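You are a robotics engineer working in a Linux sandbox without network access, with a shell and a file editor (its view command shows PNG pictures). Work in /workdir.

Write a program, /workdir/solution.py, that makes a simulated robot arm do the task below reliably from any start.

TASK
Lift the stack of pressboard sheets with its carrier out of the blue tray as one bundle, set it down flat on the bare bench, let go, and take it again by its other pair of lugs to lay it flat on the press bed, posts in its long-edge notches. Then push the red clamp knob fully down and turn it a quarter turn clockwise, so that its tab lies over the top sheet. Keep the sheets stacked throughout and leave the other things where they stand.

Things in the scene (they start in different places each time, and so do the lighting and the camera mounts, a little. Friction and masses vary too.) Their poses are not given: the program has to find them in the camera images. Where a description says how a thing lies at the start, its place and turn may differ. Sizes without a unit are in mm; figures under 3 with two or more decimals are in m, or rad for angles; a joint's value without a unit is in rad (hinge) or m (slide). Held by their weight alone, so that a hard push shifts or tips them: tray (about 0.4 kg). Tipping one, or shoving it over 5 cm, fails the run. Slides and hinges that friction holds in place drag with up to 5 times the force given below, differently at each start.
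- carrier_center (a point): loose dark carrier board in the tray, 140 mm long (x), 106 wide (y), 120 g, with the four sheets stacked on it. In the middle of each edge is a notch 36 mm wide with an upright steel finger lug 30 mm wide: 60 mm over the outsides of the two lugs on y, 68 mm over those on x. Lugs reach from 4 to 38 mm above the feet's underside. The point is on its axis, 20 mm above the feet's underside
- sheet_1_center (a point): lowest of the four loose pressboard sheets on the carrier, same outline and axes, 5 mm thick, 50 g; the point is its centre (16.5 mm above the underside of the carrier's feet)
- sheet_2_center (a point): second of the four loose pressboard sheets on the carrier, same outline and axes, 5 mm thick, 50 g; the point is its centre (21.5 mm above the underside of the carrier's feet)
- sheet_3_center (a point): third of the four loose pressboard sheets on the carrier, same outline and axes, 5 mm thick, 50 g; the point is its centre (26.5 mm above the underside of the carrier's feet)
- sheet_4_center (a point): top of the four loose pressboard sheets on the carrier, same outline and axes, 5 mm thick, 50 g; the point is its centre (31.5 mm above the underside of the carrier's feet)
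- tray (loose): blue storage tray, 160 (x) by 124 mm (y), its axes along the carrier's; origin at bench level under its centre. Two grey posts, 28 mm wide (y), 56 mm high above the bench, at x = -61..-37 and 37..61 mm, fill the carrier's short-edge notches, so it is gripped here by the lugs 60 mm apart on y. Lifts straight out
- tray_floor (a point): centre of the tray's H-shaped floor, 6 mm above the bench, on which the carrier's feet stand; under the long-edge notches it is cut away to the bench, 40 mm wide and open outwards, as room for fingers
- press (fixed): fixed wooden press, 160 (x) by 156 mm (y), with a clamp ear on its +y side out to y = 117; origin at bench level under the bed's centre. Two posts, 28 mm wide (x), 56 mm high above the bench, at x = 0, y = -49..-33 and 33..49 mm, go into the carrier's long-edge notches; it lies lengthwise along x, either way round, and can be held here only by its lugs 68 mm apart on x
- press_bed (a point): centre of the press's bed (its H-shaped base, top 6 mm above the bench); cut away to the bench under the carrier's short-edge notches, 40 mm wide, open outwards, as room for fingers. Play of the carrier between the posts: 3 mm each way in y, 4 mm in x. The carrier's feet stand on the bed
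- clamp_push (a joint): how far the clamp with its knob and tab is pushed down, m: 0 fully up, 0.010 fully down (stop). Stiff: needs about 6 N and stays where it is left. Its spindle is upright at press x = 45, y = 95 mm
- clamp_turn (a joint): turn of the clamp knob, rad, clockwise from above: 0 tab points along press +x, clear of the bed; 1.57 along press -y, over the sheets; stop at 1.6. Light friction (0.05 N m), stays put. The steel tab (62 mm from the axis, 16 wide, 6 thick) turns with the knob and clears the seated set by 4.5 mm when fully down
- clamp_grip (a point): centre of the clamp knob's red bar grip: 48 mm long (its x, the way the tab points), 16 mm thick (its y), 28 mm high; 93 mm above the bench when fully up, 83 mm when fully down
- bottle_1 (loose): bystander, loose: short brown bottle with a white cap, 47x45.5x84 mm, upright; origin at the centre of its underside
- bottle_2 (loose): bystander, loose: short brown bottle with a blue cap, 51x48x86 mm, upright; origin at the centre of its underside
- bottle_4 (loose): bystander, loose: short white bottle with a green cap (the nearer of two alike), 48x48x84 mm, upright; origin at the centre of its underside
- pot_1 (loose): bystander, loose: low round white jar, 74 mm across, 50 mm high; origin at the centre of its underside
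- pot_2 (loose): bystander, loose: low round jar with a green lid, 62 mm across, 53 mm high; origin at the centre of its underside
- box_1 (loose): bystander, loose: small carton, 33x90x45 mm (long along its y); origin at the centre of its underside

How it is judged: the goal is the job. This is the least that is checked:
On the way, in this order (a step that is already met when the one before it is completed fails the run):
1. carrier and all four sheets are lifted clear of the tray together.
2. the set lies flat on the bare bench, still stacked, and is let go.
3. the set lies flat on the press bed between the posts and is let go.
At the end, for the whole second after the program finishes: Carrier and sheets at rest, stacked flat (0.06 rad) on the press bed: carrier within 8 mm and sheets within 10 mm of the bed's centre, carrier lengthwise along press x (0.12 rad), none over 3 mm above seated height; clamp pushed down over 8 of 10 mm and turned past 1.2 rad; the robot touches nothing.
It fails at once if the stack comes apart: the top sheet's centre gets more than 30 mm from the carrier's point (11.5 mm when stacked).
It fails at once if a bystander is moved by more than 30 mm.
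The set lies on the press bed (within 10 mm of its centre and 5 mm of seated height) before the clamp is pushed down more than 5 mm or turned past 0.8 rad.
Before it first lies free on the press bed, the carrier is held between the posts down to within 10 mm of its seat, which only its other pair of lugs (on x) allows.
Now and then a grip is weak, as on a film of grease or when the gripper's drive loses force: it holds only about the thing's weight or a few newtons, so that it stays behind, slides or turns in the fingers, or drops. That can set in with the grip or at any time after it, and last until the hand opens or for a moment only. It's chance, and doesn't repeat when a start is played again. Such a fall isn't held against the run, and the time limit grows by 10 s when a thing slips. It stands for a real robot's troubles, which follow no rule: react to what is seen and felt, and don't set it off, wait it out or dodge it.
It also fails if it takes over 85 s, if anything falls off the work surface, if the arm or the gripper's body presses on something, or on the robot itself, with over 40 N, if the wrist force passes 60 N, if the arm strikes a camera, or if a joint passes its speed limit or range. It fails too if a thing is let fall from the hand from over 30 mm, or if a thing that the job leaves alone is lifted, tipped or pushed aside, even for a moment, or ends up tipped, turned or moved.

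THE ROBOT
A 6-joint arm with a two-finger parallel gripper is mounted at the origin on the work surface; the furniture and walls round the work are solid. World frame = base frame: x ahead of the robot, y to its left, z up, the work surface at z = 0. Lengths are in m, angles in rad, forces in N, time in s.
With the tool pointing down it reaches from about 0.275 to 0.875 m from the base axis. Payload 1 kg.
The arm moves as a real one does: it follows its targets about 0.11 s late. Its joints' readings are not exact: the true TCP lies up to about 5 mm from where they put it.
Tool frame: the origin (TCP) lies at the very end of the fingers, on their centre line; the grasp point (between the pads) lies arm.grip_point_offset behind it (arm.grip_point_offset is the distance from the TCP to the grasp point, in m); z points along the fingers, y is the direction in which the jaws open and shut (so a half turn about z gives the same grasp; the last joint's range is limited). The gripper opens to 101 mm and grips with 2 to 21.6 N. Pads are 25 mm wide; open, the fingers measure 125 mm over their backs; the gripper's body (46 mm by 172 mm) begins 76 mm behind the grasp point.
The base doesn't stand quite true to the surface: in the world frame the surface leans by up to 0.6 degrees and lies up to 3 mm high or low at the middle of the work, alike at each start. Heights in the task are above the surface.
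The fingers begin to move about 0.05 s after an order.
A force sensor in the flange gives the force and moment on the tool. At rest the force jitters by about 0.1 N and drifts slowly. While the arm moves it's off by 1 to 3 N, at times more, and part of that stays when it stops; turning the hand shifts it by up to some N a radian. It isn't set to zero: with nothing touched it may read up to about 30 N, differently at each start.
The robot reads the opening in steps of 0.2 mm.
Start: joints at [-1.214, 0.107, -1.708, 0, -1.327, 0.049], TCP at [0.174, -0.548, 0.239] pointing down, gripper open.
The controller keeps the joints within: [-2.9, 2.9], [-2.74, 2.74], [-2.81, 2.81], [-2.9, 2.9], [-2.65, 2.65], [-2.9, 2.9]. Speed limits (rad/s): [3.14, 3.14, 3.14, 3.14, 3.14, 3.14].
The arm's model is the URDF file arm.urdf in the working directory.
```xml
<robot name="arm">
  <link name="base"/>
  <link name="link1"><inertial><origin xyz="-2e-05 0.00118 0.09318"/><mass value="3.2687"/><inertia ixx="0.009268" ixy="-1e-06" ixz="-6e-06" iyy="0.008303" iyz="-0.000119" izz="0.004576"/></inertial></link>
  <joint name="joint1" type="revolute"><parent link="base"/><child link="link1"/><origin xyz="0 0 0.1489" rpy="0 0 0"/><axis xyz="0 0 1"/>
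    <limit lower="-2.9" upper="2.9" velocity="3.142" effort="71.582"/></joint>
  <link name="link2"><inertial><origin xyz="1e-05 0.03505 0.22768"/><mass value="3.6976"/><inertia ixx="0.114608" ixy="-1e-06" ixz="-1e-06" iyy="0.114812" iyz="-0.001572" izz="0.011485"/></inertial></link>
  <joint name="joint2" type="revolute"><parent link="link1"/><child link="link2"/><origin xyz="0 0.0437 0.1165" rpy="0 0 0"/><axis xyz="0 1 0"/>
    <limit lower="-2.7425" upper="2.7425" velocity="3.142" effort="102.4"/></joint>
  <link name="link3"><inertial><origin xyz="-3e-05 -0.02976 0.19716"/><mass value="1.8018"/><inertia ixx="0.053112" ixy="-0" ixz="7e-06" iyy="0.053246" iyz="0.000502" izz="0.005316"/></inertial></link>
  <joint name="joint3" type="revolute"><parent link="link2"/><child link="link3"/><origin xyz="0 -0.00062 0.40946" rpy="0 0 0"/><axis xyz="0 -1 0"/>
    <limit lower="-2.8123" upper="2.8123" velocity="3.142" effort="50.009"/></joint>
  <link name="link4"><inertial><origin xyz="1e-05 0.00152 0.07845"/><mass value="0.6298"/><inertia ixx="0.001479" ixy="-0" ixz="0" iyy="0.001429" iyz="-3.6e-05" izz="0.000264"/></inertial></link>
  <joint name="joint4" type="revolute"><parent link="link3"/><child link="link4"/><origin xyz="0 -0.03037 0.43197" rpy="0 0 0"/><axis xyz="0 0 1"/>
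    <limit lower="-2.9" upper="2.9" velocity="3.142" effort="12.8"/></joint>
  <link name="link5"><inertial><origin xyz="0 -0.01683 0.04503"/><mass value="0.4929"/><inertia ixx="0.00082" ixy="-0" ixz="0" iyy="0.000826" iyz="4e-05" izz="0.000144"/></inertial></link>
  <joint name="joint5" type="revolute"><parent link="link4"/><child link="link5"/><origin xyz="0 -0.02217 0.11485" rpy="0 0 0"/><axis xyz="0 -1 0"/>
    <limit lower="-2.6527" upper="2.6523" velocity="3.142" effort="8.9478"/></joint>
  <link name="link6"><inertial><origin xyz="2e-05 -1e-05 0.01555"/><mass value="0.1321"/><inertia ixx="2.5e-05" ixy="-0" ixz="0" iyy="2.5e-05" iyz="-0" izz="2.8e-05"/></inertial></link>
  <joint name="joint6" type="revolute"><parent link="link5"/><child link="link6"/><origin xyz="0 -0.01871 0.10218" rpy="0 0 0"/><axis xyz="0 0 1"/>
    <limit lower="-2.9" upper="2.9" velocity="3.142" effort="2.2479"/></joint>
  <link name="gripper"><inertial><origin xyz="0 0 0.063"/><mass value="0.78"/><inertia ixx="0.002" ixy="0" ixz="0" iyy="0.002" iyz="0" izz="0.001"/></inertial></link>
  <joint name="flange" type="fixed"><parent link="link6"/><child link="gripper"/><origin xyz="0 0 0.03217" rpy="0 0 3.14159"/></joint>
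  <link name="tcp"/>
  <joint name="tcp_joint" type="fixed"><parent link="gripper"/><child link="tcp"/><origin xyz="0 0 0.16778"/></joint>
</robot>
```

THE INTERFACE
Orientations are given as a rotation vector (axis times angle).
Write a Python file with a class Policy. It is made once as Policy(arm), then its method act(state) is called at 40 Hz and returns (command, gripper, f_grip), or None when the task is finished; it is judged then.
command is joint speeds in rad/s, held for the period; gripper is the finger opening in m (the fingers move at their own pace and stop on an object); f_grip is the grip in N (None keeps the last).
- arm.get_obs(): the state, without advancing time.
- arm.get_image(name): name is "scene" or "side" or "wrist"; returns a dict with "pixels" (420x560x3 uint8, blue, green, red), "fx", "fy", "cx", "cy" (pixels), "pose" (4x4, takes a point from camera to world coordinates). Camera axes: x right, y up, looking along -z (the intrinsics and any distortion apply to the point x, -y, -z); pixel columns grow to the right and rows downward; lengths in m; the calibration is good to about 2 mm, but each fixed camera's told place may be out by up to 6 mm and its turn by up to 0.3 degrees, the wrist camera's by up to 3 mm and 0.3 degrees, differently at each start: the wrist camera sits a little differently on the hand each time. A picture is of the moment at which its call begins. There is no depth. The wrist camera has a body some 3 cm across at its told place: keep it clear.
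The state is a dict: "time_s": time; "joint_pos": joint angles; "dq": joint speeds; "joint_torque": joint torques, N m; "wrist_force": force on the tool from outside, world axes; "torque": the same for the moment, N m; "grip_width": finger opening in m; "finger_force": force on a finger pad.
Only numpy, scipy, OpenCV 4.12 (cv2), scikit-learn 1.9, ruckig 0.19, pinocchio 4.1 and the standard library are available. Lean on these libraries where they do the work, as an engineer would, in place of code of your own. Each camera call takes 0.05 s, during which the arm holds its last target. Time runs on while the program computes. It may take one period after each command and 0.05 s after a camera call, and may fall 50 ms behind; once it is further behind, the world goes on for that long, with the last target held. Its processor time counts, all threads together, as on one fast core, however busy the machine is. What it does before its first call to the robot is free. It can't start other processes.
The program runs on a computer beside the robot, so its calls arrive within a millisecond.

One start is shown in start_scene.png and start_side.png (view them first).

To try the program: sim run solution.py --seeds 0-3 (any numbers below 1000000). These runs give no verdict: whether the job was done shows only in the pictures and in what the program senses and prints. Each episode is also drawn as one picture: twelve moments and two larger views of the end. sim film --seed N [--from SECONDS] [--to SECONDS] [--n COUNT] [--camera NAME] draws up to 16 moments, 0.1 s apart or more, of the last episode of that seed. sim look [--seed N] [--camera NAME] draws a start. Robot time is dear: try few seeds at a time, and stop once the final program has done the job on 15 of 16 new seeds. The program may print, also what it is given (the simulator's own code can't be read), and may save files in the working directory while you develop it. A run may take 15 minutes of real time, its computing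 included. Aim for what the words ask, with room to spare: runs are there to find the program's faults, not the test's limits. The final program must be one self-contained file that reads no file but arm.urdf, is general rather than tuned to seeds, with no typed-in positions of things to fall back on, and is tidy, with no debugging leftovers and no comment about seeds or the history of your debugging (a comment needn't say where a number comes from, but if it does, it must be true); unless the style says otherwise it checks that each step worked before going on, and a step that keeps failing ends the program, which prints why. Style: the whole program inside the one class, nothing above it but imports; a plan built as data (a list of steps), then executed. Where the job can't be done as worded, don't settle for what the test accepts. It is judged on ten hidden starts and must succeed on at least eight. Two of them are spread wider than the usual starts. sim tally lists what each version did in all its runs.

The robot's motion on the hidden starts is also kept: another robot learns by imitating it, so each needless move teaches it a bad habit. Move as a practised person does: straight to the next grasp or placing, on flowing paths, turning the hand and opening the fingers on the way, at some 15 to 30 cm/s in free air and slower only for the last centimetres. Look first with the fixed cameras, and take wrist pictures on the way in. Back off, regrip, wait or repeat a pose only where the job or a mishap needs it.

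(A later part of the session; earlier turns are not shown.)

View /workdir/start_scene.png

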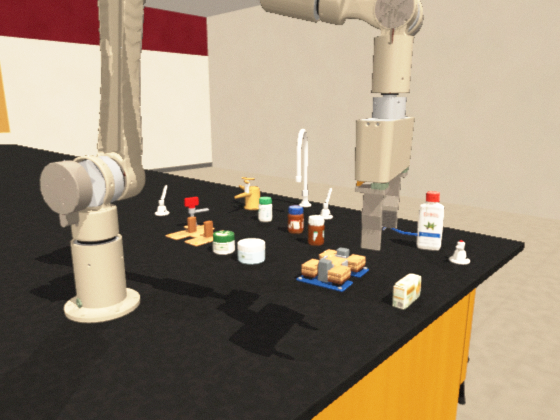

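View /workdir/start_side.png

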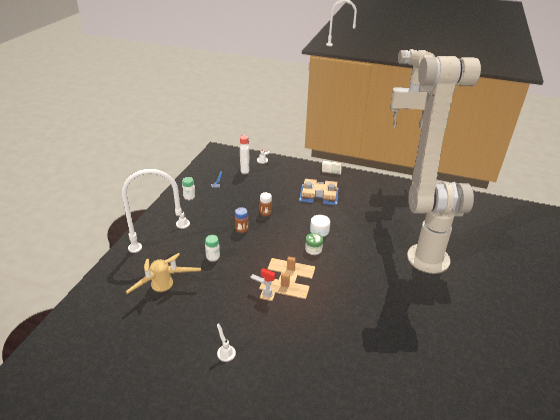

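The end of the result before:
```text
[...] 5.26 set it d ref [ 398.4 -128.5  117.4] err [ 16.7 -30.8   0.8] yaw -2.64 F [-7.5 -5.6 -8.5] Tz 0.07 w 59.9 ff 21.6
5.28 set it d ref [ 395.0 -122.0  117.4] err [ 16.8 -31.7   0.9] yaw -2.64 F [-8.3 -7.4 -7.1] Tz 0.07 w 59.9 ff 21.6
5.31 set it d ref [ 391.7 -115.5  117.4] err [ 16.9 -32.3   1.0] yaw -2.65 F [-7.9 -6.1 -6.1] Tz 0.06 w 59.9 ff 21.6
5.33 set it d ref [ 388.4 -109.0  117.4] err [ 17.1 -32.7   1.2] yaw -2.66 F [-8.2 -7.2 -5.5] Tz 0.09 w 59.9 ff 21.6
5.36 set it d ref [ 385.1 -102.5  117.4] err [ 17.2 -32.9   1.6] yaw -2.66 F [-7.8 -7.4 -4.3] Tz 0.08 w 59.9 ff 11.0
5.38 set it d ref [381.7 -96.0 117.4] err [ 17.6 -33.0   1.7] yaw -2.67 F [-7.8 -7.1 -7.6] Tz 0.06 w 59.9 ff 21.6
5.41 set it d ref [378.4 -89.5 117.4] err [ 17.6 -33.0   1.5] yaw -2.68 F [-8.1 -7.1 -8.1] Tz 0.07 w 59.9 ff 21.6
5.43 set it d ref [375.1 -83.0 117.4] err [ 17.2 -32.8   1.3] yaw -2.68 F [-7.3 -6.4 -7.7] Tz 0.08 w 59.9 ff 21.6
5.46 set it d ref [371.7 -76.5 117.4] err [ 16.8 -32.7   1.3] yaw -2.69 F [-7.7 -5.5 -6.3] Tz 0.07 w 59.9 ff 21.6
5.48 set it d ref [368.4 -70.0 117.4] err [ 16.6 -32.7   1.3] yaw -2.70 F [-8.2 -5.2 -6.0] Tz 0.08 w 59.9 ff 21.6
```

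```bash
cd /workdir; cat >> dev/id.py <<'E'
for i in range(0,len(t),30): print(round(t[i],2),qc[i]-q[i],log[i]['trim'],q[i,5])
E
python dev/id.py | tail -24
```

```text
4 (np.float64(0.0014430816554117391), np.float64(0.09), array([12.3516, 20.6447, -0.6087, -0.075 ,  0.6266])) 0.036060083979727646
5 (np.float64(0.34663564323161367), np.float64(0.0), array([-183.4956, 6665.3546,   -9.9692,   24.8841,  544.3673])) 0.0010280000660500002
0.56 [ 0.     -0.0003  0.0001 -0.0002  0.0006  0.0005] [-0. -0.  0. -0.  0.  0.] 0.04900408681686062
1.31 [ 0.0811 -0.0368 -0.0456  0.0018  0.0072  0.1987] [ 0.0013 -0.001  -0.0035  0.0015  0.0018  0.0003] 0.6370700991486754
2.11 [ 0.048   0.0146  0.0021 -0.0038  0.0009  0.1258] [ 0.0025  0.001  -0.0081  0.0011  0.0009  0.0011] 1.889665064826782
2.91 [-0.0008  0.0157 -0.019   0.0026  0.0225  0.0001] [ 0.0017  0.0019 -0.0094  0.0011  0.0013  0.0017] 2.1657214252567063
3.66 [-0.      0.0091 -0.0161  0.0027  0.0123 -0.0001] [ 0.0002  0.0009 -0.0143  0.0026  0.0015  0.0001] 2.1644107003322137
4.51 [-0.0001 -0.0228 -0.0101  0.0033 -0.0366  0.0002] [ 0.     -0.0008 -0.0123  0.0021  0.0012  0.0001] 2.164160348447114
5.26 [ 0.0589 -0.0696 -0.0758  0.0039 -0.0061  0.0903] [ 0.001  -0.0011 -0.0135  0.0031 -0.0006  0.0002] 2.30266855721752
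6.06 [ 0.0482 -0.0248 -0.0408  0.0063 -0.0042  0.1554] [ 0.0022 -0.0013 -0.015   0.0024  0.0001  0.0012] 2.8980603616476937
6.81 [-0.0006  0.0283 -0.0233  0.0034  0.0381  0.4181] [ 0.0007  0.0011 -0.0152  0.0027  0.0015  0.228 ] 2.9001217419457435
7.56 [-0.0001  0.0068 -0.0157  0.0027  0.0081  0.7033] [ 0.      0.0005 -0.0151  0.0028  0.0015  0.5132] 2.9000775092944693
8.31 [ 0.0002 -0.0217 -0.0031  0.0026 -0.0344  0.8048] [ 0.0001 -0.0009 -0.0132  0.0027  0.0001  0.736 ] 2.8958751677912034
9.06 [ 0.0009  0.0028 -0.013   0.0019  0.0013  0.6445] [ 0.0005  0.0021 -0.0137  0.0022  0.001   0.7495] 1.8214046360153175
9.86 [ 0.0006  0.0156 -0.0167  0.0022  0.022   0.8798] [ 0.0008  0.0024 -0.0141  0.0022  0.0015  0.7968] 1.2476427231270184
10.61 [-0.0003 -0.0155 -0.0118  0.0036 -0.0163  0.8697] [ 0.0002  0.0011 -0.0146  0.0027  0.0014  0.839 ] 1.2998746562827428
11.41 [ 0.0294  0.0305  0.0431  0.0018 -0.0192  0.9471] [-0.0001 -0.0008 -0.0108  0.0019  0.0003  0.8524] 1.3662146645143431
12.21 [0.0162 0.0437 0.0397 0.0022 0.0012 0.9204] [ 0.0017  0.0005 -0.009   0.0016  0.0018  0.8554] 1.8971730993007114
13.01 [-0.0008  0.0043 -0.0112  0.0025  0.0061  0.8605] [ 0.0004 -0.0009 -0.0116  0.0019  0.0019  0.8598] 2.0294996107016607
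13.76 [-0.0001  0.0066 -0.0166  0.0026  0.0095  0.8616] [ 0.0001 -0.     -0.0142  0.0027  0.0011  0.8611] 2.029629693709829
14.51 [ 0.0002  0.0034 -0.014   0.0022  0.0065  0.8613] [ 0.0001 -0.0001 -0.0142  0.0026  0.0012  0.8613] 2.030114565873498
15.26 [ 0.0004 -0.0399 -0.0003  0.0028 -0.0461  0.8612] [ 0.0002 -0.0009 -0.014   0.0027  0.0002  0.8613] 2.030164307448104
16.01 [ 0.0161  0.0309  0.0195  0.003  -0.0032  0.6593] [ 0.0011  0.0017 -0.0118  0.003  -0.0011  0.8614] 1.5881962919401762
16.81 [ 0.0009  0.0158 -0.0199  0.0028  0.02    0.8825] [ 0.0015  0.0031 -0.0108  0.003  -0.0004  0.8604] 0.6080383325585739
```

```bash
cd /workdir; sed -i '/^for j in/,$d' dev/id.py; cat >> dev/id.py <<'E'
from scipy.signal import lsim
T=np.arange(t[0],t[-1],.005)
from scipy.signal import bilinear,lfilter
for j in (0,1,2,4):
  for lo,hi in((1,5.5),(5.5,11.5),(11.5,17)):
    def r(p):
        x=np.interp(T-p[0],tt,qq[:,j])-qq[0,j];b,a=bilinear([p[5],1],np.polymul([p[1],1],[1/p[2]**2,2*p[3]/p[2],1]),200);y=lfilter(b,a,x)+qq[0,j]
        return (np.interp(t,T,y)+p[4]-q[:,j])[(t>lo)&(t<hi)]
    s=min((least_squares(r,[.03,.05,w,.3,0,0],x_scale=[.01,.01,1,.1,.001,.01],bounds=([0,.001,5,.01,-1,-1e-6],[.2,.2,100,2,1,1e-6])) for w in(20,35)),key=lambda s:s.cost);print(j,s.x,np.std(s.fun).round(5),np.diag(pin.crba(m,d,q[np.searchsorted(t,(lo+hi)/2)]))[j].round(2))
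import matplotlib
E
python dev/id.py
```

```text
0 [ 0.0514  0.0098 39.8933  0.8374 -0.      0.    ] 0.00042 0.62
0 [ 0.0355  0.0441 48.4593  0.5789 -0.0002  0.    ] 0.00045 0.32
0 [ 0.0309  0.0541 37.0066  0.3976 -0.0001 -0.    ] 0.00024 0.75
1 [ 0.0451  0.0015 20.2777  0.5673 -0.0009  0.    ] 0.0015 1.07
1 [ 0.02    0.001  16.1597  0.623  -0.0007  0.    ] 0.00184 0.69
1 [ 0.01    0.001  14.2071  0.6231 -0.0003  0.    ] 0.00189 1.18
2 [ 0.0282  0.0463 19.1948  0.2562  0.0118 -0.    ] 0.00267 0.87
2 [ 0.06    0.001  19.0467  0.4529  0.0135  0.    ] 0.00161 0.84
2 [ 0.      0.0816 21.9937  0.3346  0.0141  0.    ] 0.00133 0.87
4 [ 0.02    0.0747 36.8552  0.1392 -0.0005  0.    ] 0.00098 0.04
4 [ 0.0318  0.0639 45.1663  0.149  -0.0006  0.    ] 0.00111 0.04
4 [ 0.      0.001  16.0831  0.8193 -0.0004  0.    ] 0.00168 0.04
Traceback (most recent call last):
  File "/workdir/dev/id.py", line 25, in <module>
    import matplotlib
ModuleNotFoundError: No module named 'matplotlib'
```

```bash
cd /workdir; sed -i '/^for j in/,$d' dev/id.py; cat >> dev/id.py <<'E'
J=[1,2,4];h=.005
qi=np.array([np.interp(T,t,q[:,j]) for j in range(6)]).T
def MM(x): M=pin.crba(m,d,x).copy(); return (np.triu(M)+np.triu(M,1).T)[np.ix_(J,J)]
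Ms=np.array([MM(x) for x in qi])
def sim(p):
    K=1000/p[2:5];D=K*p[5:8];x=np.array([np.interp(T-p[0],tt,qq[:,j]) for j in J]).T+[0,.0139,0]
    a=np.exp(-h/p[1]);x=lfilter([1-a],[1,-a],x-x[0],axis=0)+x[0]
    A=Ms+np.diag(p[8:11]);Ai=np.linalg.inv(A+np.diag(h*D+h*h*K/2));y=x[0].copy();v=np.zeros(3);o=[]
    for i in range(len(T)):
        o.append(y);v=v+h*Ai[i]@(K*(x[i]-y-h*v/2)-D*v);y=y+h*v
    return np.array([np.interp(t,T,c) for c in np.array(o).T]).T
r=lambda p:(sim(p)-q[:,J])[t>2.5].ravel()
p0=np.array([.03,.05,1.2,1.5,15,.02,.02,.02,.2,.1,.01])
s=least_squares(r,p0,x_scale=p0,bounds=(p0*0+1e-4,p0*30),max_nfev=25,loss='soft_l1',f_scale=.001);print(s.x,s.fun.reshape(-1,3).std(0))
E
python dev/id.py
```

```text
[ 0.0446  0.0013  0.5469  2.0403 14.8689  0.0528  0.0623  0.056   2.8506  0.0071  0.0001] [0.0018 0.0017 0.0013]
```

```bash
cd /workdir; cat > /tmp/e.py <<'E'
import sys;sys.path.insert(0,'dev');from ed import *
s=open('solution.py').read()
i=s.index('    # ------------------------------------------------------------------ steps');j=s.index('    # ------------------------------------------------------------------ poses')
new='''    # ------------------------------------------------------------------ steps

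    def survey(self):
        """Find the set, the press, the things in the way and a bare spot with the fixed cameras."""
        yield
        side, scene = views = [self.arm.get_image(name) for name in ("side", "scene")]
        self.press_pose = self.locate(views, "press", 0.0, ("red", self.KNOB[2]))
        self.set_pose = self.locate(views, "set", self.FLOOR, ("blue", self.FLOOR))
        self.tray_pose = self.set_pose @ self.pose(z=-self.FLOOR)
        self.knob_height, self.knob_turn = self.KNOB[2], 0.0
        mismatch = self.set_pose[:3, 3] - self.search(scene, "set", self.set_pose, 0.01)[:3, 3]
        if np.linalg.norm(mismatch) < 0.035:
            scene["pose"] = self.pose(*mismatch) @ scene["pose"]
        self.map_bench(self.height_map(views))

    def take_set(self, lugs):
        """Reach down to a pair of lugs, looking on the way in, grip them and start to lift."""
        self.opening = self.SPAN[lugs] + self.JAW_ROOM
        goal = self.nearer_way_round(self.set_pose @ self.pose(z=self.TIP_HEIGHT, yaw=self.LUG_TURN[lugs]))
        grasp = np.linalg.inv(self.set_pose) @ goal
        if np.linalg.norm(goal[:2, 3] - self.flat[:2]) > 0.03:
            self.aim(goal)
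            self.lift_to(max(self.TALLEST + 0.03, goal[2, 3] + 0.09))
            yield from self.until(lambda: self.way_left() < 0.04)
            yield from self.look_at_set()
        tilt = self.tilt_of(self.set_pose)
        hover = self.set_pose[2, 3] + self.LUG_TOP + 0.014 + 0.06 * tilt
        if min(self.apart(self.tray_pose), self.apart(self.press_pose)) < 0.12:
            hover = max(hover, self.POST_TOP + 0.016)
        self.lift_to(hover, 0.15)
        self.aim(self.along_fingers(self.set_pose @ grasp, hover))
        yield from self.until(lambda: self.way_left() < 0.008 and self.z < hover + 0.03)
        yield from self.look_at_set()
        goal = self.set_pose @ grasp
        self.aim(self.along_fingers(goal, self.z))
        yield from self.until(lambda: self.way_left() < 0.003)
        yield from self.reach_down(goal, 0.08 if tilt < 0.08 else 0.03)
        yield from self.close(self.SPAN[lugs])
        self.lugs, self.held, self.picked_at = lugs, np.linalg.inv(grasp), self.hand()
        self.lift_to(self.z + self.POST_TOP + 0.02, 0.12)
        yield from self.until(lambda: self.hand()[2, 3] > self.picked_at[2, 3] + 0.011)
        self.look_in_hand((yield from self.wrist_view()))
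        if self.held[2, 3] < -self.TIP_HEIGHT - 0.006:
            raise self.Mishap("the set slides in the fingers")
        if lugs == "y":
            self.camera_shift[1] -= self.held[1, 3]      # the jaws have centred the set
            self.held[1, 3] = 0.0

    def lay_on_bench(self):
        """Set it down at the bare spot, having made half the turn that the press calls for."""
        yaws = np.arctan2(self.spot[1], self.spot[0]) + np.linspace(-2.3, 2.3, 93)
        later = self.wrap(2 * (self.yaw_of(self.press_pose) - yaws)) / 2
        goal = self.pose(*self.spot, 0.0, yaws[((yaws - self.flat[2]) ** 2 + later ** 2).argmin()])
        yield from self.carry(goal, 0.02)
        self.look_in_hand((yield from self.wrist_view()))
        self.aim(self.pose(*self.spot, 0.0, self.yaw_of(goal @ self.held)) @ np.linalg.inv(self.held))
        yield from self.until(lambda: self.way_left() < 0.012)
        if not (yield from self.seat(self.tray_pose[2, 3], 0.12, 0.012)):
            raise self.Mishap("the set does not come to stand on the bench")
        self.centred = self.been_on_bench = True
        yield from self.release(self.LUG_TOP + 0.014, 0.030)

    def lay_in_press(self):
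        """Line the set up over the posts, seen in one picture with them, and lower it."""
        def seat_pose():
            hand = self.press_pose @ self.pose(z=self.FLOOR) @ np.linalg.inv(self.held)
            return self.nearer_way_round(hand, other=self.press_pose @ self.pose(z=self.FLOOR, yaw=np.pi)
                                         @ np.linalg.inv(self.held))

        def line_up(sure):
            view = yield from self.wrist_view()
            self.look_at_press(view, self.hand(view) @ self.held, sure)
            yield
            self.look_in_hand(view)
            self.aim(seat_pose())

        between_posts = self.apart(self.press_pose) < 0.006 and self.set_pose[2, 3] < self.POST_TOP - 0.02
        if not between_posts:
            yield from self.carry(seat_pose(), 0.03)
            yield from line_up(False)
        for _ in range(self.TRIES):
            if not between_posts:
                yield from self.until(lambda: self.way_left() < 0.012)
                hover = self.press_pose[2, 3] + self.POST_TOP + 0.012 - self.held[2, 3]
                self.lift_to(hover, 0.10)
                yield from self.until(lambda: self.way_left() < 0.002 and -0.004 < self.z - hover < 0.012)
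                yield from line_up(True)
                yield from self.until(lambda: self.way_left() < 0.0015)
            if (yield from self.seat(self.press_pose[2, 3] + self.FLOOR, 0.055, 0.006)):
                break
            print("The set caught on a post; lining it up again.")
            between_posts = False
        else:
            raise self.Mishap("the set does not go down between the posts")
        yield from self.release(self.TALLEST + 0.012, self.POST_TOP)

    def grip_knob(self):
        goal = self.nearer_way_round(self.knob_pose() @ self.pose(z=-0.003), self.knob_turn - np.pi / 2)
        grasp = np.linalg.inv(self.knob_pose()) @ goal
        top = self.press_pose[2, 3] + self.TALLEST
        self.lift_to(top + 0.018)
        yield from self.until(lambda: self.z > top - 0.04)
        self.aim(goal)
        self.opening = self.KNOB_WIDTH + 2 * self.JAW_ROOM
        yield from self.until(lambda: self.way_left() < 0.014)
        self.look_at_press((yield from self.wrist_view()), self.set_pose, False)
        yield from self.reach_down(self.knob_pose() @ grasp, 0.08)
        yield from self.close(self.KNOB_WIDTH)

    def push_knob(self):
        """Push until the stop is felt: the hand stands still while the force climbs."""
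        if self.knob_height < self.KNOB[2]:
            return
        self.pressing = True
        start, rest = self.hand()[2, 3], self.state["wrist_force"][2]
        self.lift_to(self.z - 0.06, 0.035)
        travels, forces = [], []
        while True:
            yield from self.wait(self.DT)
            travels.append(start - self.hand()[2, 3])
            forces.append(self.state["wrist_force"][2] - rest)
            stalled = len(forces) > 8 and travels[-1] - travels[-7] < 0.0008 and forces[-1] - forces[-7] > 5
            stopped = forces[-1] > self.HARDEST_PUSH or (stalled and abs(travels[-1] - self.STROKE) < 0.0015)
            if stopped or travels[-1] > self.STROKE + 0.005 or self.z_left() < 0.001:
                break
        self.lift_to(self.hand()[2, 3] - 0.001, 0.08, jerk=12.0)
        if not stopped:
            raise self.Mishap("the fingers slide down the knob")
        self.knob_height = self.KNOB[2] - self.STROKE

    def turn_knob(self):
        self.pressing = True
        self.aim(self.pose(*self.flat[:2], 0.0, self.flat[2] + self.knob_turn - np.pi / 2))
        yield from self.until(lambda: self.way_left() < 1e-4)
        yield from self.wait(self.LAG)
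        self.knob_turn = np.pi / 2

    def leave_knob(self):
        yield from self.open(self.KNOB_WIDTH + 2 * self.JAW_ROOM, 0.006)
        self.lift_to(self.press_pose[2, 3] + self.TALLEST + 0.03)
        yield from self.until(lambda: self.z_left() < 0.001)
        self.look_at_knob((yield from self.wrist_view()))
        if self.knob_height == self.KNOB[2] or self.knob_turn < 1.35:
            raise self.Mishap("the tab is not down over the sheets")

    # ------------------------------------------------------------------ recovery

    def recover_set(self):
        """Put down what is still held, find the set again, and say which grip comes next."""
        hand = self.hand()
        last = self.set_pose if self.held is None else hand @ self.held
        self.aim(hand)
        self.centred = False
        if self.span:
            last = yield from self.put_down(last)
        self.halt()
        yield from self.open(self.SPAN["x"] + self.JAW_ROOM, 0.020)
        high = max(self.TALLEST + 0.02, self.z + 0.01)
        self.lift_to(high)
        yield from self.until(lambda: self.z > self.TALLEST - 0.01)
        self.aim(self.pose(*last[:2, 3], 0.0, self.flat[2]))
        yield from self.until(lambda: self.z_left() < 0.002 and self.way_left() < 0.004)
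        yield from self.find_set(last)
        on_bench = (self.set_pose[2, 3] - self.tray_pose[2, 3] < 0.008 and self.tilt_of(self.set_pose) < 0.06
                    and min(self.apart(self.tray_pose), self.apart(self.press_pose)) > 0.19)
        self.been_on_bench |= on_bench
        by_x = self.been_on_bench and self.apart(self.tray_pose) > 0.05
        return "take the set by its x lugs" if by_x else "take the set by its y lugs"

    def put_down(self, last):
        """Lower the set where it was picked up, or else at the bare spot. Returns where it is."""
        try:
            level = self.picked_at[2, 3]
            if np.linalg.norm(self.flat[:2] - self.picked_at[:2, 3]) > 0.005:
                level = self.tray_pose[2, 3] + self.TIP_HEIGHT
                yield from self.carry(self.pose(*self.spot, 0.0, self.flat[2]), 0.005)
            yield from self.lower(level - 0.003, 5.0, 0.06)
        except self.Mishap as why:
            print(f"While putting the set down: {why}")
        return self.hand() @ self.held

    def recover_knob(self):
        """Let go, rise, and see how the knob stands."""
        self.aim(self.hand())
        turned = self.yaw_of(self.press_pose) - self.flat[2]
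        self.knob_turn = np.clip(self.wrap(2 * (turned - 0.8)) / 2 + 0.8, 0.0, 1.6)
        self.halt()
        yield from self.open(self.KNOB_WIDTH + 2 * self.JAW_ROOM, 0.006)
        self.lift_to(self.press_pose[2, 3] + self.TALLEST + 0.018)
        yield from self.until(lambda: self.z_left() < 0.001)
        self.look_at_knob((yield from self.wrist_view()))
        return "grip the knob"

    # ------------------------------------------------------------------ moves

    def carry(self, goal, near):
        """Carry the set in one low arc over whatever is in the way, until it is near the goal."""
        start, end = self.flat[:3].copy(), self.coordinates(goal)[:3]
        path = np.linspace(start, end, 25)
        along = np.linalg.norm(path[:, :2] - start[:2], axis=1)
        things = np.r_[self.things, self.clamp_points()]
        things = things[np.linalg.norm(things[:, :2] - path[12, :2], axis=1) < along[-1] / 2 + 0.12]
        feet = []
        for x, y, yaw in path:
            covered = self.within(things, self.pose(x, y, 0.0, yaw + self.yaw_of(self.held)), 0.088, 0.071)
            feet.append(things[covered, 2].max(initial=0.015) + 0.020)
        needed = np.array(feet) + self.tray_pose[2, 3] - self.held[2, 3]
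        self.lift_to(needed.max())
        yield from self.until(lambda: self.z > (needed - 0.6 * along).max() - 0.020)
        self.aim(goal)
        while self.way_left() > near:
            done = np.linalg.norm(self.flat[:2] - start[:2])
            self.lift_to(needed[along >= min(done - 0.01, along[-1])].max())
            yield from self.wait(self.DT)

    def seat(self, level, speed, tolerance):
        """Lower the set until it is borne. Returns whether its feet then stand at the level."""
        height = level - self.held[2, 3]
        touched = yield from self.lower(height - 0.018, 5.5, speed, height + 0.004)
        self.set_pose = self.hand() @ self.held
        self.set_pose[2, 3] = max(self.set_pose[2, 3], level - 0.003)
        return touched and self.set_pose[2, 3] < level + tolerance

    def reach_down(self, goal, speed):
        if (yield from self.lower(goal[2, 3], 8.0, speed, goal=goal)):
            raise self.Mishap("the fingers met something on the way down")

    def lower(self, bottom, force, speed, creep_from=-1.0, goal=None):
        """Go down, creeping below a height. Stops and returns True on contact."""
        readings = []
        if self.z > creep_from + 0.008 > bottom:
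            self.lift_to(creep_from, speed, arrive=-self.CREEP)
        else:
            self.lift_to(bottom, self.CREEP if creep_from > bottom else speed)
        while self.z > bottom + 0.0002:
            if self.z < creep_from + 0.001:
                self.lift_to(bottom, self.CREEP + 0.01)
            if goal is not None:
                self.aim(self.along_fingers(goal, max(self.z - 0.2 * speed, bottom)))
            readings.append(self.state["wrist_force"][2])
            if readings[-1] - np.median(readings) > force:
                self.halt()
                return True
            yield from self.wait(self.DT)
        return False

    def close(self, span):
        """Shut the fingers and check that they stop at the expected width."""
        self.opening, self.pressing = 0.0, True
        widths = []
        while len(widths) < 6 or np.ptp(widths[-3:]) > 0.0003:
            yield
            widths.append(self.state["grip_width"])
        if abs(widths[-1] - span) > 0.004:
            raise self.Mishap(f"the fingers closed to {widths[-1] * 1000:.0f} mm")
        self.span, self.pressing = widths[-1], False

    def open(self, width, enough):
        """Open to a width, going on once the fingers have moved far enough to be clear."""
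        self.span = self.held = None
        self.opening = width
        clear = min(self.state["grip_width"] + enough, width - 0.002) if enough < 0.01 else width - enough
        yield from self.until(lambda: self.state["grip_width"] > clear)
        self.pressing = False

    def release(self, rise_to, clear):
        """Let go of the set and rise, going on once the fingertips are clear of it."""
        yield from self.open(self.span + self.JAW_ROOM, 0.004)
        self.lift_to(self.set_pose[2, 3] + rise_to)
        yield from self.until(lambda: self.z > self.set_pose[2, 3] + clear)

    def until(self, condition):
        """Let the arm move on until the condition holds, watching the grip."""
        deadline = self.state["time_s"] + 8.0
        while not condition():
            if self.state["time_s"] > deadline:
                raise self.Mishap("a move did not finish")
            yield
            if self.span and abs(self.state["grip_width"] - self.span) > 0.005:
                self.span = None
                raise self.Mishap("the grip is lost")

    def wait(self, seconds):
        end = self.state["time_s"] + seconds - 1e-3
        yield from self.until(lambda: self.state["time_s"] > end)

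    # ------------------------------------------------------------------ motion

    def start_servo(self, state):
        """The reference is two jerk-limited motions: x, y, yaw, pitch, roll, and the height."""
        at_start = np.abs(state["joint_pos"] - self.START).max() < 0.03
        self.q = np.array(self.START if at_start else state["joint_pos"])
        self.q_sent = self.q.copy()
        self.trim = np.zeros(6)
        self.history = []
        self.opening = state["grip_width"]
        hand = self.hand({"joint_pos": self.q})
        self.flat, self.z = self.coordinates(hand), hand[2, 3]
        self.glide, self.rise = ruckig.InputParameter(5), ruckig.InputParameter(1)
        self.motions = [(ruckig.Ruckig(n, self.DT), given, ruckig.OutputParameter(n))
                        for n, given in ((5, self.glide), (1, self.rise))]
        self.glide.current_position = self.glide.target_position = self.flat
        self.glide.synchronization = ruckig.Synchronization.Phase
        self.glide.max_velocity = [0.26, 0.26, 1.8, 0.6, 0.6]
        self.glide.max_acceleration = [0.7, 0.7, 7.0, 3.0, 3.0]
        self.glide.max_jerk = [3.5, 3.5, 50.0, 30.0, 30.0]
        self.rise.current_position = [self.z]
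        self.lift_to(self.z)

    def servo(self):
        """Advance the reference and return the joint speeds that follow it."""
        for _ in range(self.stride):
            for generator, given, output in self.motions:
                generator.update(given, output)
                output.pass_to_input(given)
        self.stride = 1
        self.flat, self.z = np.array(self.glide.current_position), self.rise.current_position[0]
        x, y, *angles = self.flat
        turn = Rotation.from_euler("ZYX", angles).as_matrix() @ np.diag([1.0, -1.0, -1.0])
        for _ in range(3):
            jacobian = pin.computeFrameJacobian(self.robot, self.robot_data, self.q, self.tcp, pin.LOCAL_WORLD_ALIGNED)
            tool = pin.updateFramePlacement(self.robot, self.robot_data, self.tcp)
            error = np.r_[[x, y, self.z] - tool.translation, pin.log3(turn @ tool.rotation.T)]
            self.q = self.q + np.linalg.solve(jacobian, error)
        # While the arm is slow and free, an integrator takes out any steady following error.
        self.history = self.history[-round(self.LAG / self.DT):] + [self.q]
        pace = np.abs(self.q - self.history[0]).max() / self.LAG + np.abs(self.state["dq"]).max()
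        if not self.pressing and pace < 0.2 and self.q_moved:
            self.trim = np.clip(self.trim + self.DT * (self.history[0] - self.state["joint_pos"]), -0.02, 0.02)
        self.q_moved |= pace > 0.2
        target = np.clip(self.q + self.trim, self.robot.lowerPositionLimit + 0.03, self.robot.upperPositionLimit - 0.03)
        speeds = (target - self.q_sent) / self.DT
        speeds /= max(1.0, np.abs(speeds).max() / 2.7)
        self.q_sent += speeds * self.DT
        return speeds

    def aim(self, goal):
        """Head for the goal's place and turn, whatever its height. Slight tilts are ignored."""
        target = self.coordinates(goal)
        target[3:] *= np.abs(target[3:]) > 0.04
        self.glide.target_position = target

    def lift_to(self, height, speed=0.2, arrive=0.0, jerk=3.0):
        """Head for a height. The jerk is kept low because the arm sways when jolted."""
        self.rise.target_position, self.rise.target_velocity = [height], [arrive]
        self.rise.max_velocity, self.rise.max_acceleration, self.rise.max_jerk = [speed], [0.7], [jerk]

    def halt(self):
        """Stop going up or down at once, at the height the hand has reached."""
        self.z = self.hand()[2, 3]
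        self.rise.current_position = [self.z]
        self.rise.current_velocity = self.rise.current_acceleration = [0.0]
        self.lift_to(self.z)
        self.pressing = True

    def way_left(self):
        """How far the hand has still to go sideways, or its turn would move a point 6 cm out."""
        left = np.array(self.glide.target_position) - self.flat
        return max(np.linalg.norm(left[:2]), 0.06 * np.abs(left[2:]).max())

    def z_left(self):
        return abs(self.rise.target_position[0] - self.z)

    def nearer_way_round(self, goal, then_turn=0.0, other=None):
        """Of a hand pose and its half turn, the nearer one that the last joint can do."""
        def cost(option):
            yaw = self.coordinates(option)[2]
            wrist = yaw - np.arctan2(option[1, 3], option[0, 3])
            wrist = max(abs(wrist), abs(wrist + then_turn))
            return abs(yaw - self.flat[2]) + 0.4 * wrist + 10 * (wrist > self.WRIST_RANGE)
        return min(goal, goal @ self.pose(yaw=np.pi) if other is None else other, key=cost)

    def along_fingers(self, goal, height):
        """The goal drawn back along the fingers to a height, if it is tilted."""
        back = (height - goal[2, 3]) / goal[2, 2]
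        return goal @ self.pose(z=back) if self.tilt_of(goal) > 0.04 else goal

'''
s=s[:i]+new+s[j:]
open('solution.py','w').write(s)
meth('hand_yaw','''
    def apart(self, pose):
        """How far the set was last seen from a pose, over the bench."""
        return np.linalg.norm(self.set_pose[:2, 3] - pose[:2, 3])
''')
meth('lies_at','''
    def knob_pose(self):
        return self.press_pose @ self.pose(*self.KNOB[:2], self.knob_height, -self.knob_turn)
''')
meth('knob_turn','''
    def clamp_points(self):
        """Points along the top of the raised knob, as an obstacle."""
        local = np.array([(self.KNOB[0] + x, self.KNOB[1] + y) for x in (-0.024, 0, 0.024) for y in (-0.008, 0.008)])
        return np.c_[local @ self.press_pose[:2, :2].T + self.press_pose[:2, 3], np.full(len(local), self.TALLEST)]
''')
sub('''    @staticmethod
    def wrap(''','''    @staticmethod
    def tilt_of(pose):
        return np.arccos(min(pose[2, 2], 1.0))

    @staticmethod
    def within(points, pose, half_x, half_y):
        """Which points lie over a rectangle centred on a pose."""
        return (np.abs((points[..., :2] - pose[:2, 3]) @ pose[:2, :2]) < (half_x, half_y)).all(-1)

    @staticmethod
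    def wrap(''')
sub('''        knob = (self.press_pose @ self.pose(*self.KNOB))[:2, 3]
        heights[np.hypot(self.MAP_X[:, None] - knob[0], self.MAP_Y - knob[1]) < 0.035] = self.TALLEST
''','')
meth('bare_spot','''
    def map_bench(self, heights):
        """List what stands on the bench, and pick the bare spot with the best way to tray and press."""
        cells = np.stack(np.meshgrid(self.MAP_X, self.MAP_Y, indexing="ij"), -1)
        known = (self.within(cells, self.tray_pose, 0.095, 0.080)
                 | self.within(cells, self.press_pose @ self.pose(y=0.020), 0.100, 0.115))
        heights = np.where(known, np.minimum(heights, self.POST_TOP), heights)
        self.things = np.c_[cells[heights > 0], heights[heights > 0]]
        room = distance_transform_edt(heights == 0) * self.CELL - self.SET_RADIUS
        crowded = np.clip(2 - distance_transform_edt(known | (heights < 0.03)) * self.CELL / 0.045, 0, 1)
        allowed = (room > 0.018) & (np.abs(np.linalg.norm(cells, axis=2) - 0.52) < 0.22)
        allowed[::2] = allowed[:, ::2] = False
        spots = cells[allowed]
        cost = 6 * np.maximum(0.035 - room[allowed], 0)
        for end in (self.tray_pose[:2, 3], self.press_pose[:2, 3]):
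            path = np.linspace(spots, end, 16)
            index = np.rint((path - cells[0, 0]) / self.CELL).astype(int)
            cost += np.linalg.norm(spots - end, axis=1) * (1 + 3 * crowded[index[..., 0], index[..., 1]].mean(0))
            cost[np.linalg.norm(path, axis=2).min(0) < 0.28] = np.inf
        if not np.isfinite(cost).any():
            raise self.Mishap("there is no bare spot on the bench")
        self.spot = spots[cost.argmin()]
''')
meth('wrist_view','''
    def wrist_view(self):
        """A wrist picture. The reference makes up the call's pause, half before and half after."""
        self.stride = 2
        yield
        state = self.arm.get_obs()
        view = dict(self.arm.get_image("wrist"), joint_pos=state["joint_pos"])
        self.stride = 2
        hand = self.hand(view)
        view["pose"] = self.pose(*hand[:3, :3] @ self.camera_shift) @ view["pose"]
        view["hidden_by"] = [(hand, self.finger_boxes(state["grip_width"]), False)]
        yield
        return view
''')
sub('''        for where, boxes in [(pose, shape["parts"])] + view.get("hidden_by", []) + hidden_by:
            for side in (-0.002, 0.002):
                hidden |= self.blocked(eye, points + side * outward, where, boxes)
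''','''        for where, boxes, beyond in [(pose, shape["parts"], False)] + view.get("hidden_by", []) + hidden_by:
            hidden |= self.blocked(eye, points - 0.002 * outward, where, boxes)
            hidden |= self.blocked(eye, points + 0.002 * outward, where, boxes, beyond) & ~(beyond & by_lug)
''')
sub('''        hidden = self.blocked(eye, points + 0.002 * outward, pose, shape["body"], beyond=True) & (local[:, 2] < 0.0339)
''','''        by_lug = facing[:, 2] > away[:, 2]
        hidden = self.blocked(eye, points + 0.002 * outward, pose, shape["body"], beyond=True) & ~by_lug
''')
s=open('solution.py').read()
s=s[:s.index('    def posts(self)')]+'''    def fit_set(self, view, guess, spread, **options):
        """Fit the set, leaving out what the tray's posts hide and what has the wooden press behind it."""
        around = [(self.press_pose, self.shapes["press"]["body"], True)]
        if np.linalg.norm(guess[:2, 3] - self.tray_pose[:2, 3]) < 0.1:
            around.append((self.tray_pose, self.tray_posts, False))
        return self.fit(view, "set", guess, spread, around, **options)

    def look_at_set(self):
        """Refine the pose of the set where it lies, and learn from it what is out in the cameras."""
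        view = yield from self.wrist_view()
        spread = (0.02, 0.006, 0.008 if self.tilt_of(self.set_pose) < 0.04 else 0.1, 0.15)
        pose, share = self.fit_set(view, self.set_pose, spread)
        if share < 0.65:
            again = self.fit_set(view, self.search(view, "set", self.set_pose, np.pi), spread)
            pose, share = max((pose, share), again, key=lambda result: result[1])
        if share < 0.5:
            raise self.Mishap("the set is not seen where it should be")
        moved = pose[:3, 3] - self.set_pose[:3, 3]
        if not self.seen_close:
            # The fixed cameras are out by about as much for everything else they placed.
            self.seen_close = True
            self.tray_pose = pose @ self.pose(z=-self.FLOOR)
            self.press_pose[:3, 3] += moved
            self.things[:, :2] += moved[:2]
            self.spot += moved[:2]
        elif self.centred:
            # The jaws left the set centred along its y, so a difference there is the wrist camera's.
            self.centred = False
            towards_camera, axis = self.hand(view)[:3, 0], self.set_pose[:3, 1]
            error = -(moved @ axis) / (towards_camera @ axis)
            if abs(error) < 0.005:
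                self.camera_shift[0] += error
                pose[:3, 3] += error * towards_camera
        elif self.apart(self.tray_pose) < 0.005 and abs(pose[2, 3] - self.tray_pose[2, 3] - self.FLOOR) < 0.005:
            self.tray_pose = pose @ self.pose(z=-self.FLOOR)
        self.set_pose = pose

    def find_set(self, last):
        """Find the set after a mishap: near where it last was, at any height and tilt."""
        view = yield from self.wrist_view()
        spread, reaches = (0.02, 0.03, 0.2, 0.3), (20, 12, 8, 5, 3)
        results = []
        for height in (0.0, 0.028, 0.052):
            start = self.pose(*last[:2, 3], self.tray_pose[2, 3] + height, self.yaw_of(last))
            for guess in (start, self.search(view, "set", start, np.pi)):
                results.append(self.fit_set(view, guess, spread, reaches=reaches))
            if max(share for _, share in results) > 0.85:
                break
        pose, share = max(results, key=lambda result: result[1])
        if share < 0.55:
            pose = self.locate([view, self.arm.get_image("side")], "set", self.tray_pose[2, 3])
        if self.tilt_of(pose) > 0.6:
            raise self.Mishap("the set lies too steeply to be taken")
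        self.set_pose = pose

    def look_in_hand(self, view):
        """Measure how the set sits in the fingers; it may have slid or swung about the jaws' axis."""
        hand = self.hand(view)
        pose, share = self.fit_set(view, hand @ self.held, (0.005, 0.008, 0.04, 0.02))
        for slid, swung in ((0.012, 0.0), (0.006, 0.2), (0.006, -0.2), (0.012, 0.4), (0.012, -0.4)):
            if share > 0.65:
                break
            shift = pin.SE3(pin.rpy.rpyToMatrix(0.0, swung, 0.0), np.array([0.0, 0.0, -slid])).homogeneous
            again = self.fit_set(view, hand @ shift @ self.held, (0.01, 0.015, 0.15, 0.02))
            pose, share = max((pose, share), again, key=lambda result: result[1])
        if share < 0.45:
            raise self.Mishap("the set has shifted in the fingers")
        self.held = np.linalg.inv(hand) @ pose

    def look_at_press(self, view, set_pose, sure):
        """Refine the press's pose from what the set leaves in view; if sure, it has to be seen."""
        covered = [(set_pose, np.array([[-0.073, 0.073, -0.056, 0.056, 0.0, 0.038]]), False)]
        view = dict(view, hidden_by=view["hidden_by"] + covered)
        spread = (0.015, 0.004, 0.006, 0.1)
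        pose, share = self.fit(view, "press", self.press_pose, spread)
        if sure and share < 0.7:
            pose, share = self.fit(view, "press", self.search(view, "press", self.press_pose, 0.2), spread)
        if share >= 0.7:
            self.press_pose = pose
        elif sure:
            raise self.Mishap("the press is not seen where it should be")

    def look_at_knob(self, view):
        """See whether the knob is up or down, and how far it is turned."""
        pose, share = max((self.fit(view, "knob", self.knob_pose() @ self.pose(yaw=turn), (0.001, 0.008, 0.002, 0.3),
                                    reaches=(12, 6, 3)) for turn in (0.0, -0.5, 0.5)), key=lambda result: result[1])
        if share < 0.4:
            raise self.Mishap("the knob is not seen where it should be")
        seen = np.linalg.inv(self.press_pose) @ pose
        self.knob_turn = np.clip(self.wrap(2 * (-self.yaw_of(seen) - 0.8)) / 2 + 0.8, 0.0, 1.6)
        if seen[2, 3] > self.KNOB[2] - self.STROKE / 2:
            self.knob_height = self.KNOB[2]
'''
open('solution.py','w').write(s)
sub('''        self.set_down_by_y = False       # the set lies where the y lugs centred it
        self.pressing = False
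''','''        self.seen_close = False          # the wrist camera has seen the set
        self.centred = False             # the set lies where the y lugs centred it
        self.been_on_bench = False
        self.pressing = False            # the hand is touching something fixed
        self.q_moved = False
        self.stride = 1                  # periods by which the reference advances next
''')
sub('''    WRIST_RANGE = 2.75 ''','''    START = (-1.214, 0.107, -1.708, 0.0, -1.327, 0.049)      # the controller's first target
    CREEP = 0.025
    WRIST_RANGE = 2.70 ''')
sub('''    STROKE = 0.010
''','''    KNOB_WIDTH = 0.016
    STROKE = 0.010
    HARDEST_PUSH = 35.0                  # more than the clamp's slide can drag
''')
sub('''outline=outline([(24, 1, 24, 4, 1, 0), (2, 8, 20, 8, 0, 1)], -14, 14, four)),''','''outline=outline([(24, 1, 24, 4, 1, 0), (13, 8, 15, 8, 0, 1), (17, 8, 20, 8, 0, 1)], -14, 14, four)),''')
sub('''return moved(change), (np.abs(misses(change)) < 1.5).sum() / len(found)''','''return moved(change), (np.abs(misses(change)) < 1.5).sum() / max(len(found), 24)''')
E
python /tmp/e.py; sed -i 's/if r is None or/if 0: pass\n        if r is None or/' dev/wrap.txt; bash dev/run.sh 2-4
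```

```text
seed 2: ran (24.81 s, 0.23 s of it while the program computed)
  peaks (forces smoothed over 0.04 s; joint_speed as a share of its limit): {'wrist_N': 28.69, 'joint_speed': 0.64}
  printed:
    0.00 == find the tray and the press
    0.03 == take the set by its y lugs
       4.03 set   xyz  551.4  324.5    8.9 ypr  -25.6  -0.1  -0.0 q 1.00 | in hand xyz   -2.2   43.5 -125.3 ypr    2.8  -0.3   0.2
       4.61 set   xyz  551.0  323.8    6.9 ypr  -25.9  -0.1   0.1 q 1.00 | in hand xyz    1.2   -9.7 -105.0 ypr   -0.1  -0.1  -0.0
       6.63 set   xyz  547.2  322.2   23.7 ypr  -25.8  -0.1  -0.3 q 1.00 | in hand xyz   -0.8    0.3   -9.7 ypr    0.2  -0.4   0.1
    6.63 == set it down on the bench
       8.28 set   xyz  267.5  175.8  110.5 ypr  -23.6  -0.7   0.7 q 1.00 | in hand xyz   -0.9    0.0   -9.7 ypr    0.1  -0.3   0.0
    10.06 == take the set by its x lugs
       11.18 set   xyz  239.7  157.4   -2.1 ypr  -22.7  -0.3   0.0 q 0.94 | in hand xyz    0.4   -2.2  -52.4 ypr  -75.9  -0.3  -0.0
       12.78 set   xyz  238.7  156.3   12.8 ypr  -22.9  -1.1  -0.1 q 0.94 | in hand xyz    0.4   -0.8   -9.7 ypr  -90.2  -1.2   0.2
    12.78 == lay it in the press
       14.76 press xyz  505.6 -267.9    2.2 ypr  -19.0   0.0   0.0 q 0.67 | in hand xyz  -31.3  -44.8 -129.3 ypr  -90.1  -0.6   0.0
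       14.78 set   xyz  475.5 -224.1  122.1 ypr  -19.1  -0.8   0.2 q 0.92 | in hand xyz    0.4   -0.9   -9.8 ypr  -90.2  -1.4   0.2
       15.53 press xyz  506.6 -267.4    2.4 ypr  -18.5   0.0   0.0 q 0.88 | in hand xyz   -8.2   -1.7  -95.8 ypr  -90.4  -0.0  -0.0
       15.56 set   xyz  508.9 -259.6   88.4 ypr  -18.1  -1.3   0.1 q 0.91 | in hand xyz   -0.0   -1.4   -9.8 ypr  -90.1  -1.4   0.0
    18.03 == grip the knob
       19.18 press xyz  504.3 -266.1   -0.6 ypr  -18.8  -0.1  -0.0 q 0.98 | in hand xyz  -56.3  -62.3 -128.3 ypr  -16.0  -0.0  -0.1
    20.33 == push the knob down
    21.16 == turn the knob
    22.51 == let go of the knob
       23.51 knob  xyz  577.1 -190.6   80.4 ypr -107.6  -0.0   0.1 q 0.67 | in hand xyz    0.2   -1.5  -53.9 ypr    1.2  -0.0  -0.1
       23.51 knob  xyz  577.4 -190.6   82.4 ypr -137.5  -0.0   0.1 q 0.00 | in hand xyz    0.1   -1.2  -51.9 ypr  -28.7  -0.1  -0.1
       23.51 knob  xyz  577.4 -190.6   82.4 ypr  -80.2  -0.1   0.0 q 0.00 | in hand xyz    0.1   -1.2  -51.9 ypr   28.6   0.0  -0.1
    The set lies in the press and is clamped.
    data/run_132489_19548.pkl shift [ 1.1 -0.3  0. ]
seed 3: ran (21.12 s, 0.28 s of it while the program computed)
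  peaks (forces smoothed over 0.04 s; joint_speed as a share of its limit): {'wrist_N': 32.41, 'joint_speed': 0.6}
  printed:
    0.00 == find the tray and the press
    0.03 == take the set by its y lugs
       1.87 set   xyz  494.8 -216.8    7.6 ypr   -5.5  -0.0   0.1 q 0.92 | in hand xyz   26.7   61.7 -128.4 ypr    8.9  -0.1  -0.0
       2.44 set   xyz  495.3 -216.9    8.6 ypr   -5.5  -0.0  -0.0 q 0.95 | in hand xyz   -0.6    1.2 -102.9 ypr    0.3   0.0  -0.0
       4.42 set   xyz  491.4 -214.8   21.4 ypr   -5.6   0.7   0.3 q 0.97 | in hand xyz   -0.3    0.4  -11.0 ypr   -0.1   0.2   0.1
    4.42 == set it down on the bench
       5.87 set   xyz  274.9 -169.1   78.2 ypr  -10.3  -0.0   0.0 q 0.89 | in hand xyz   -0.4   -0.0  -11.0 ypr   -0.1   0.3   0.1
    7.39 == take the set by its x lugs
       8.52 set   xyz  242.1 -163.7   -1.3 ypr  -10.7   0.3   0.0 q 0.92 | in hand xyz    1.7   -0.4  -53.3 ypr   76.9   0.3   0.0
       10.14 set   xyz  239.3 -160.6   14.4 ypr  -10.6   0.6   0.6 q 0.98 | in hand xyz   -0.1    0.2   -8.8 ypr   90.1   0.2   0.5
    10.14 == lay it in the press
       11.74 press xyz  394.8  170.0    1.7 ypr  -13.8  -0.0  -0.0 q 0.00 | in hand xyz  -45.6   18.4  -98.5 ypr   89.4  -0.2   0.1
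       11.77 set   xyz  367.0  129.9   91.2 ypr  -13.0   0.6   0.5 q 0.96 | in hand xyz   -0.1    0.2   -9.1 ypr   90.2   0.4   0.6
       11.97 press xyz  397.1  161.0   -0.9 ypr  -14.2  -0.0   0.0 q 1.00 | in hand xyz    0.1   10.7  -86.5 ypr   89.4  -0.3   0.1
       11.99 set   xyz  387.2  163.8   76.5 ypr  -13.4   0.7   0.4 q 1.00 | in hand xyz   -0.1    0.1   -9.1 ypr   90.2   0.4   0.5
    14.42 == grip the knob
       15.52 press xyz  396.3  162.1   -0.3 ypr  -14.1  -0.0   0.0 q 0.98 | in hand xyz  -11.1  -81.1 -123.6 ypr   18.3  -0.1   0.1
    16.62 == push the knob down
    17.39 == turn the knob
    18.74 == let go of the knob
       19.74 knob  xyz  463.2  243.1   80.1 ypr -102.7   0.0   0.0 q 0.79 | in hand xyz    0.8   -0.8  -54.7 ypr    1.4  -0.1  -0.1
       19.74 knob  xyz  463.1  243.2   82.7 ypr -132.8   0.0   0.0 q 0.00 | in hand xyz    0.7   -0.9  -52.1 ypr  -28.7  -0.2  -0.0
       19.74 knob  xyz  463.1  243.2   82.7 ypr  -75.5  -0.0   0.0 q 0.00 | in hand xyz    0.7   -0.9  -52.1 ypr   28.6  -0.1  -0.2
    The set lies in the press and is clamped.
    data/run_109460_19541.pkl shift [-1.1 -0.4  0. ]
seed 4: ran (24.53 s, 0.13 s of it while the program computed)
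  peaks (forces smoothed over 0.04 s; joint_speed as a share of its limit): {'wrist_N': 34.22, 'joint_speed': 0.66}
  printed:
    0.00 == find the tray and the press
    0.03 == take the set by its y lugs
       3.86 set   xyz  585.6  305.8    5.9 ypr  -41.9   0.0   0.0 q 0.99 | in hand xyz   -6.1   49.7 -127.9 ypr    1.6  -0.1   0.3
       4.43 set   xyz  585.6  305.7    5.3 ypr  -41.9  -0.1   0.2 q 1.00 | in hand xyz    3.5   -2.3 -106.5 ypr    0.1  -0.1   0.1
       6.48 set   xyz  582.0  304.3   21.0 ypr  -41.8   0.1   0.1 q 0.95 | in hand xyz   -0.1    0.5   -9.9 ypr    0.1  -0.1   0.6
    6.48 == set it down on the bench
       8.66 set   xyz  531.1 -116.8   96.9 ypr  -28.0  -0.2   0.8 q 0.98 | in hand xyz   -0.3    0.0  -10.0 ypr    0.1   0.1   0.8
    10.36 == take the set by its x lugs
       11.48 set   xyz  529.3 -144.0   -2.7 ypr  -26.5   0.0   0.7 q 0.80 | in hand xyz    1.9    1.3  -53.6 ypr  -76.3   0.1   0.7
       13.08 set   xyz  524.3 -144.5   12.0 ypr  -26.7   0.6  -0.2 q 0.92 | in hand xyz   -0.0   -0.3   -8.6 ypr  -90.1   0.1  -0.1
    13.08 == lay it in the press
       14.56 press xyz  484.9 -387.3   -0.2 ypr  -13.2   0.0   0.0 q 0.00 | in hand xyz  -45.6   -5.8 -134.2 ypr  -87.6  -0.1  -0.0
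       14.58 set   xyz  492.2 -342.0  125.2 ypr  -15.7   0.2  -0.1 q 0.90 | in hand xyz   -0.1   -0.4   -8.8 ypr  -90.1   0.1  -0.1
       15.33 press xyz  478.1 -392.2   -4.3 ypr  -13.5   0.0  -0.0 q 1.00 | in hand xyz   -7.1    4.7  -99.0 ypr  -90.4  -0.1  -0.1
       15.36 set   xyz  484.7 -386.6   85.7 ypr  -13.2   0.3   0.1 q 0.93 | in hand xyz    0.0   -0.3   -9.0 ypr  -90.1   0.2   0.0
    17.76 == grip the knob
       18.86 press xyz  477.7 -392.2   -3.4 ypr  -13.3   0.0  -0.0 q 0.98 | in hand xyz  -58.3  -60.7 -125.2 ypr  -18.0   0.2   0.0
    19.96 == push the knob down
    20.88 == turn the knob
    22.23 == let go of the knob
       23.23 knob  xyz  543.4 -310.0   77.3 ypr -102.3  -0.0  -0.0 q 0.75 | in hand xyz   -0.4   -1.1  -54.3 ypr    1.0   0.0  -0.2
       23.23 knob  xyz  543.3 -310.0   79.5 ypr -131.9  -0.0  -0.0 q 0.00 | in hand xyz   -0.3   -1.2  -52.1 ypr  -28.7  -0.1  -0.2
       23.23 knob  xyz  543.3 -310.0   79.5 ypr  -74.6  -0.0  -0.0 q 0.00 | in hand xyz   -0.3   -1.2  -52.1 ypr   28.6   0.1  -0.2
    The set lies in the press and is clamped.
    data/run_116398_19547.pkl shift [-1.8 -0.5  0. ]
seed 2 drawn, picture: /workdir/pics/film_23_2.png
seed 3 drawn, picture: /workdir/pics/film_23_3.png
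seed 4 drawn, picture: /workdir/pics/film_23_4.png
3 run
```

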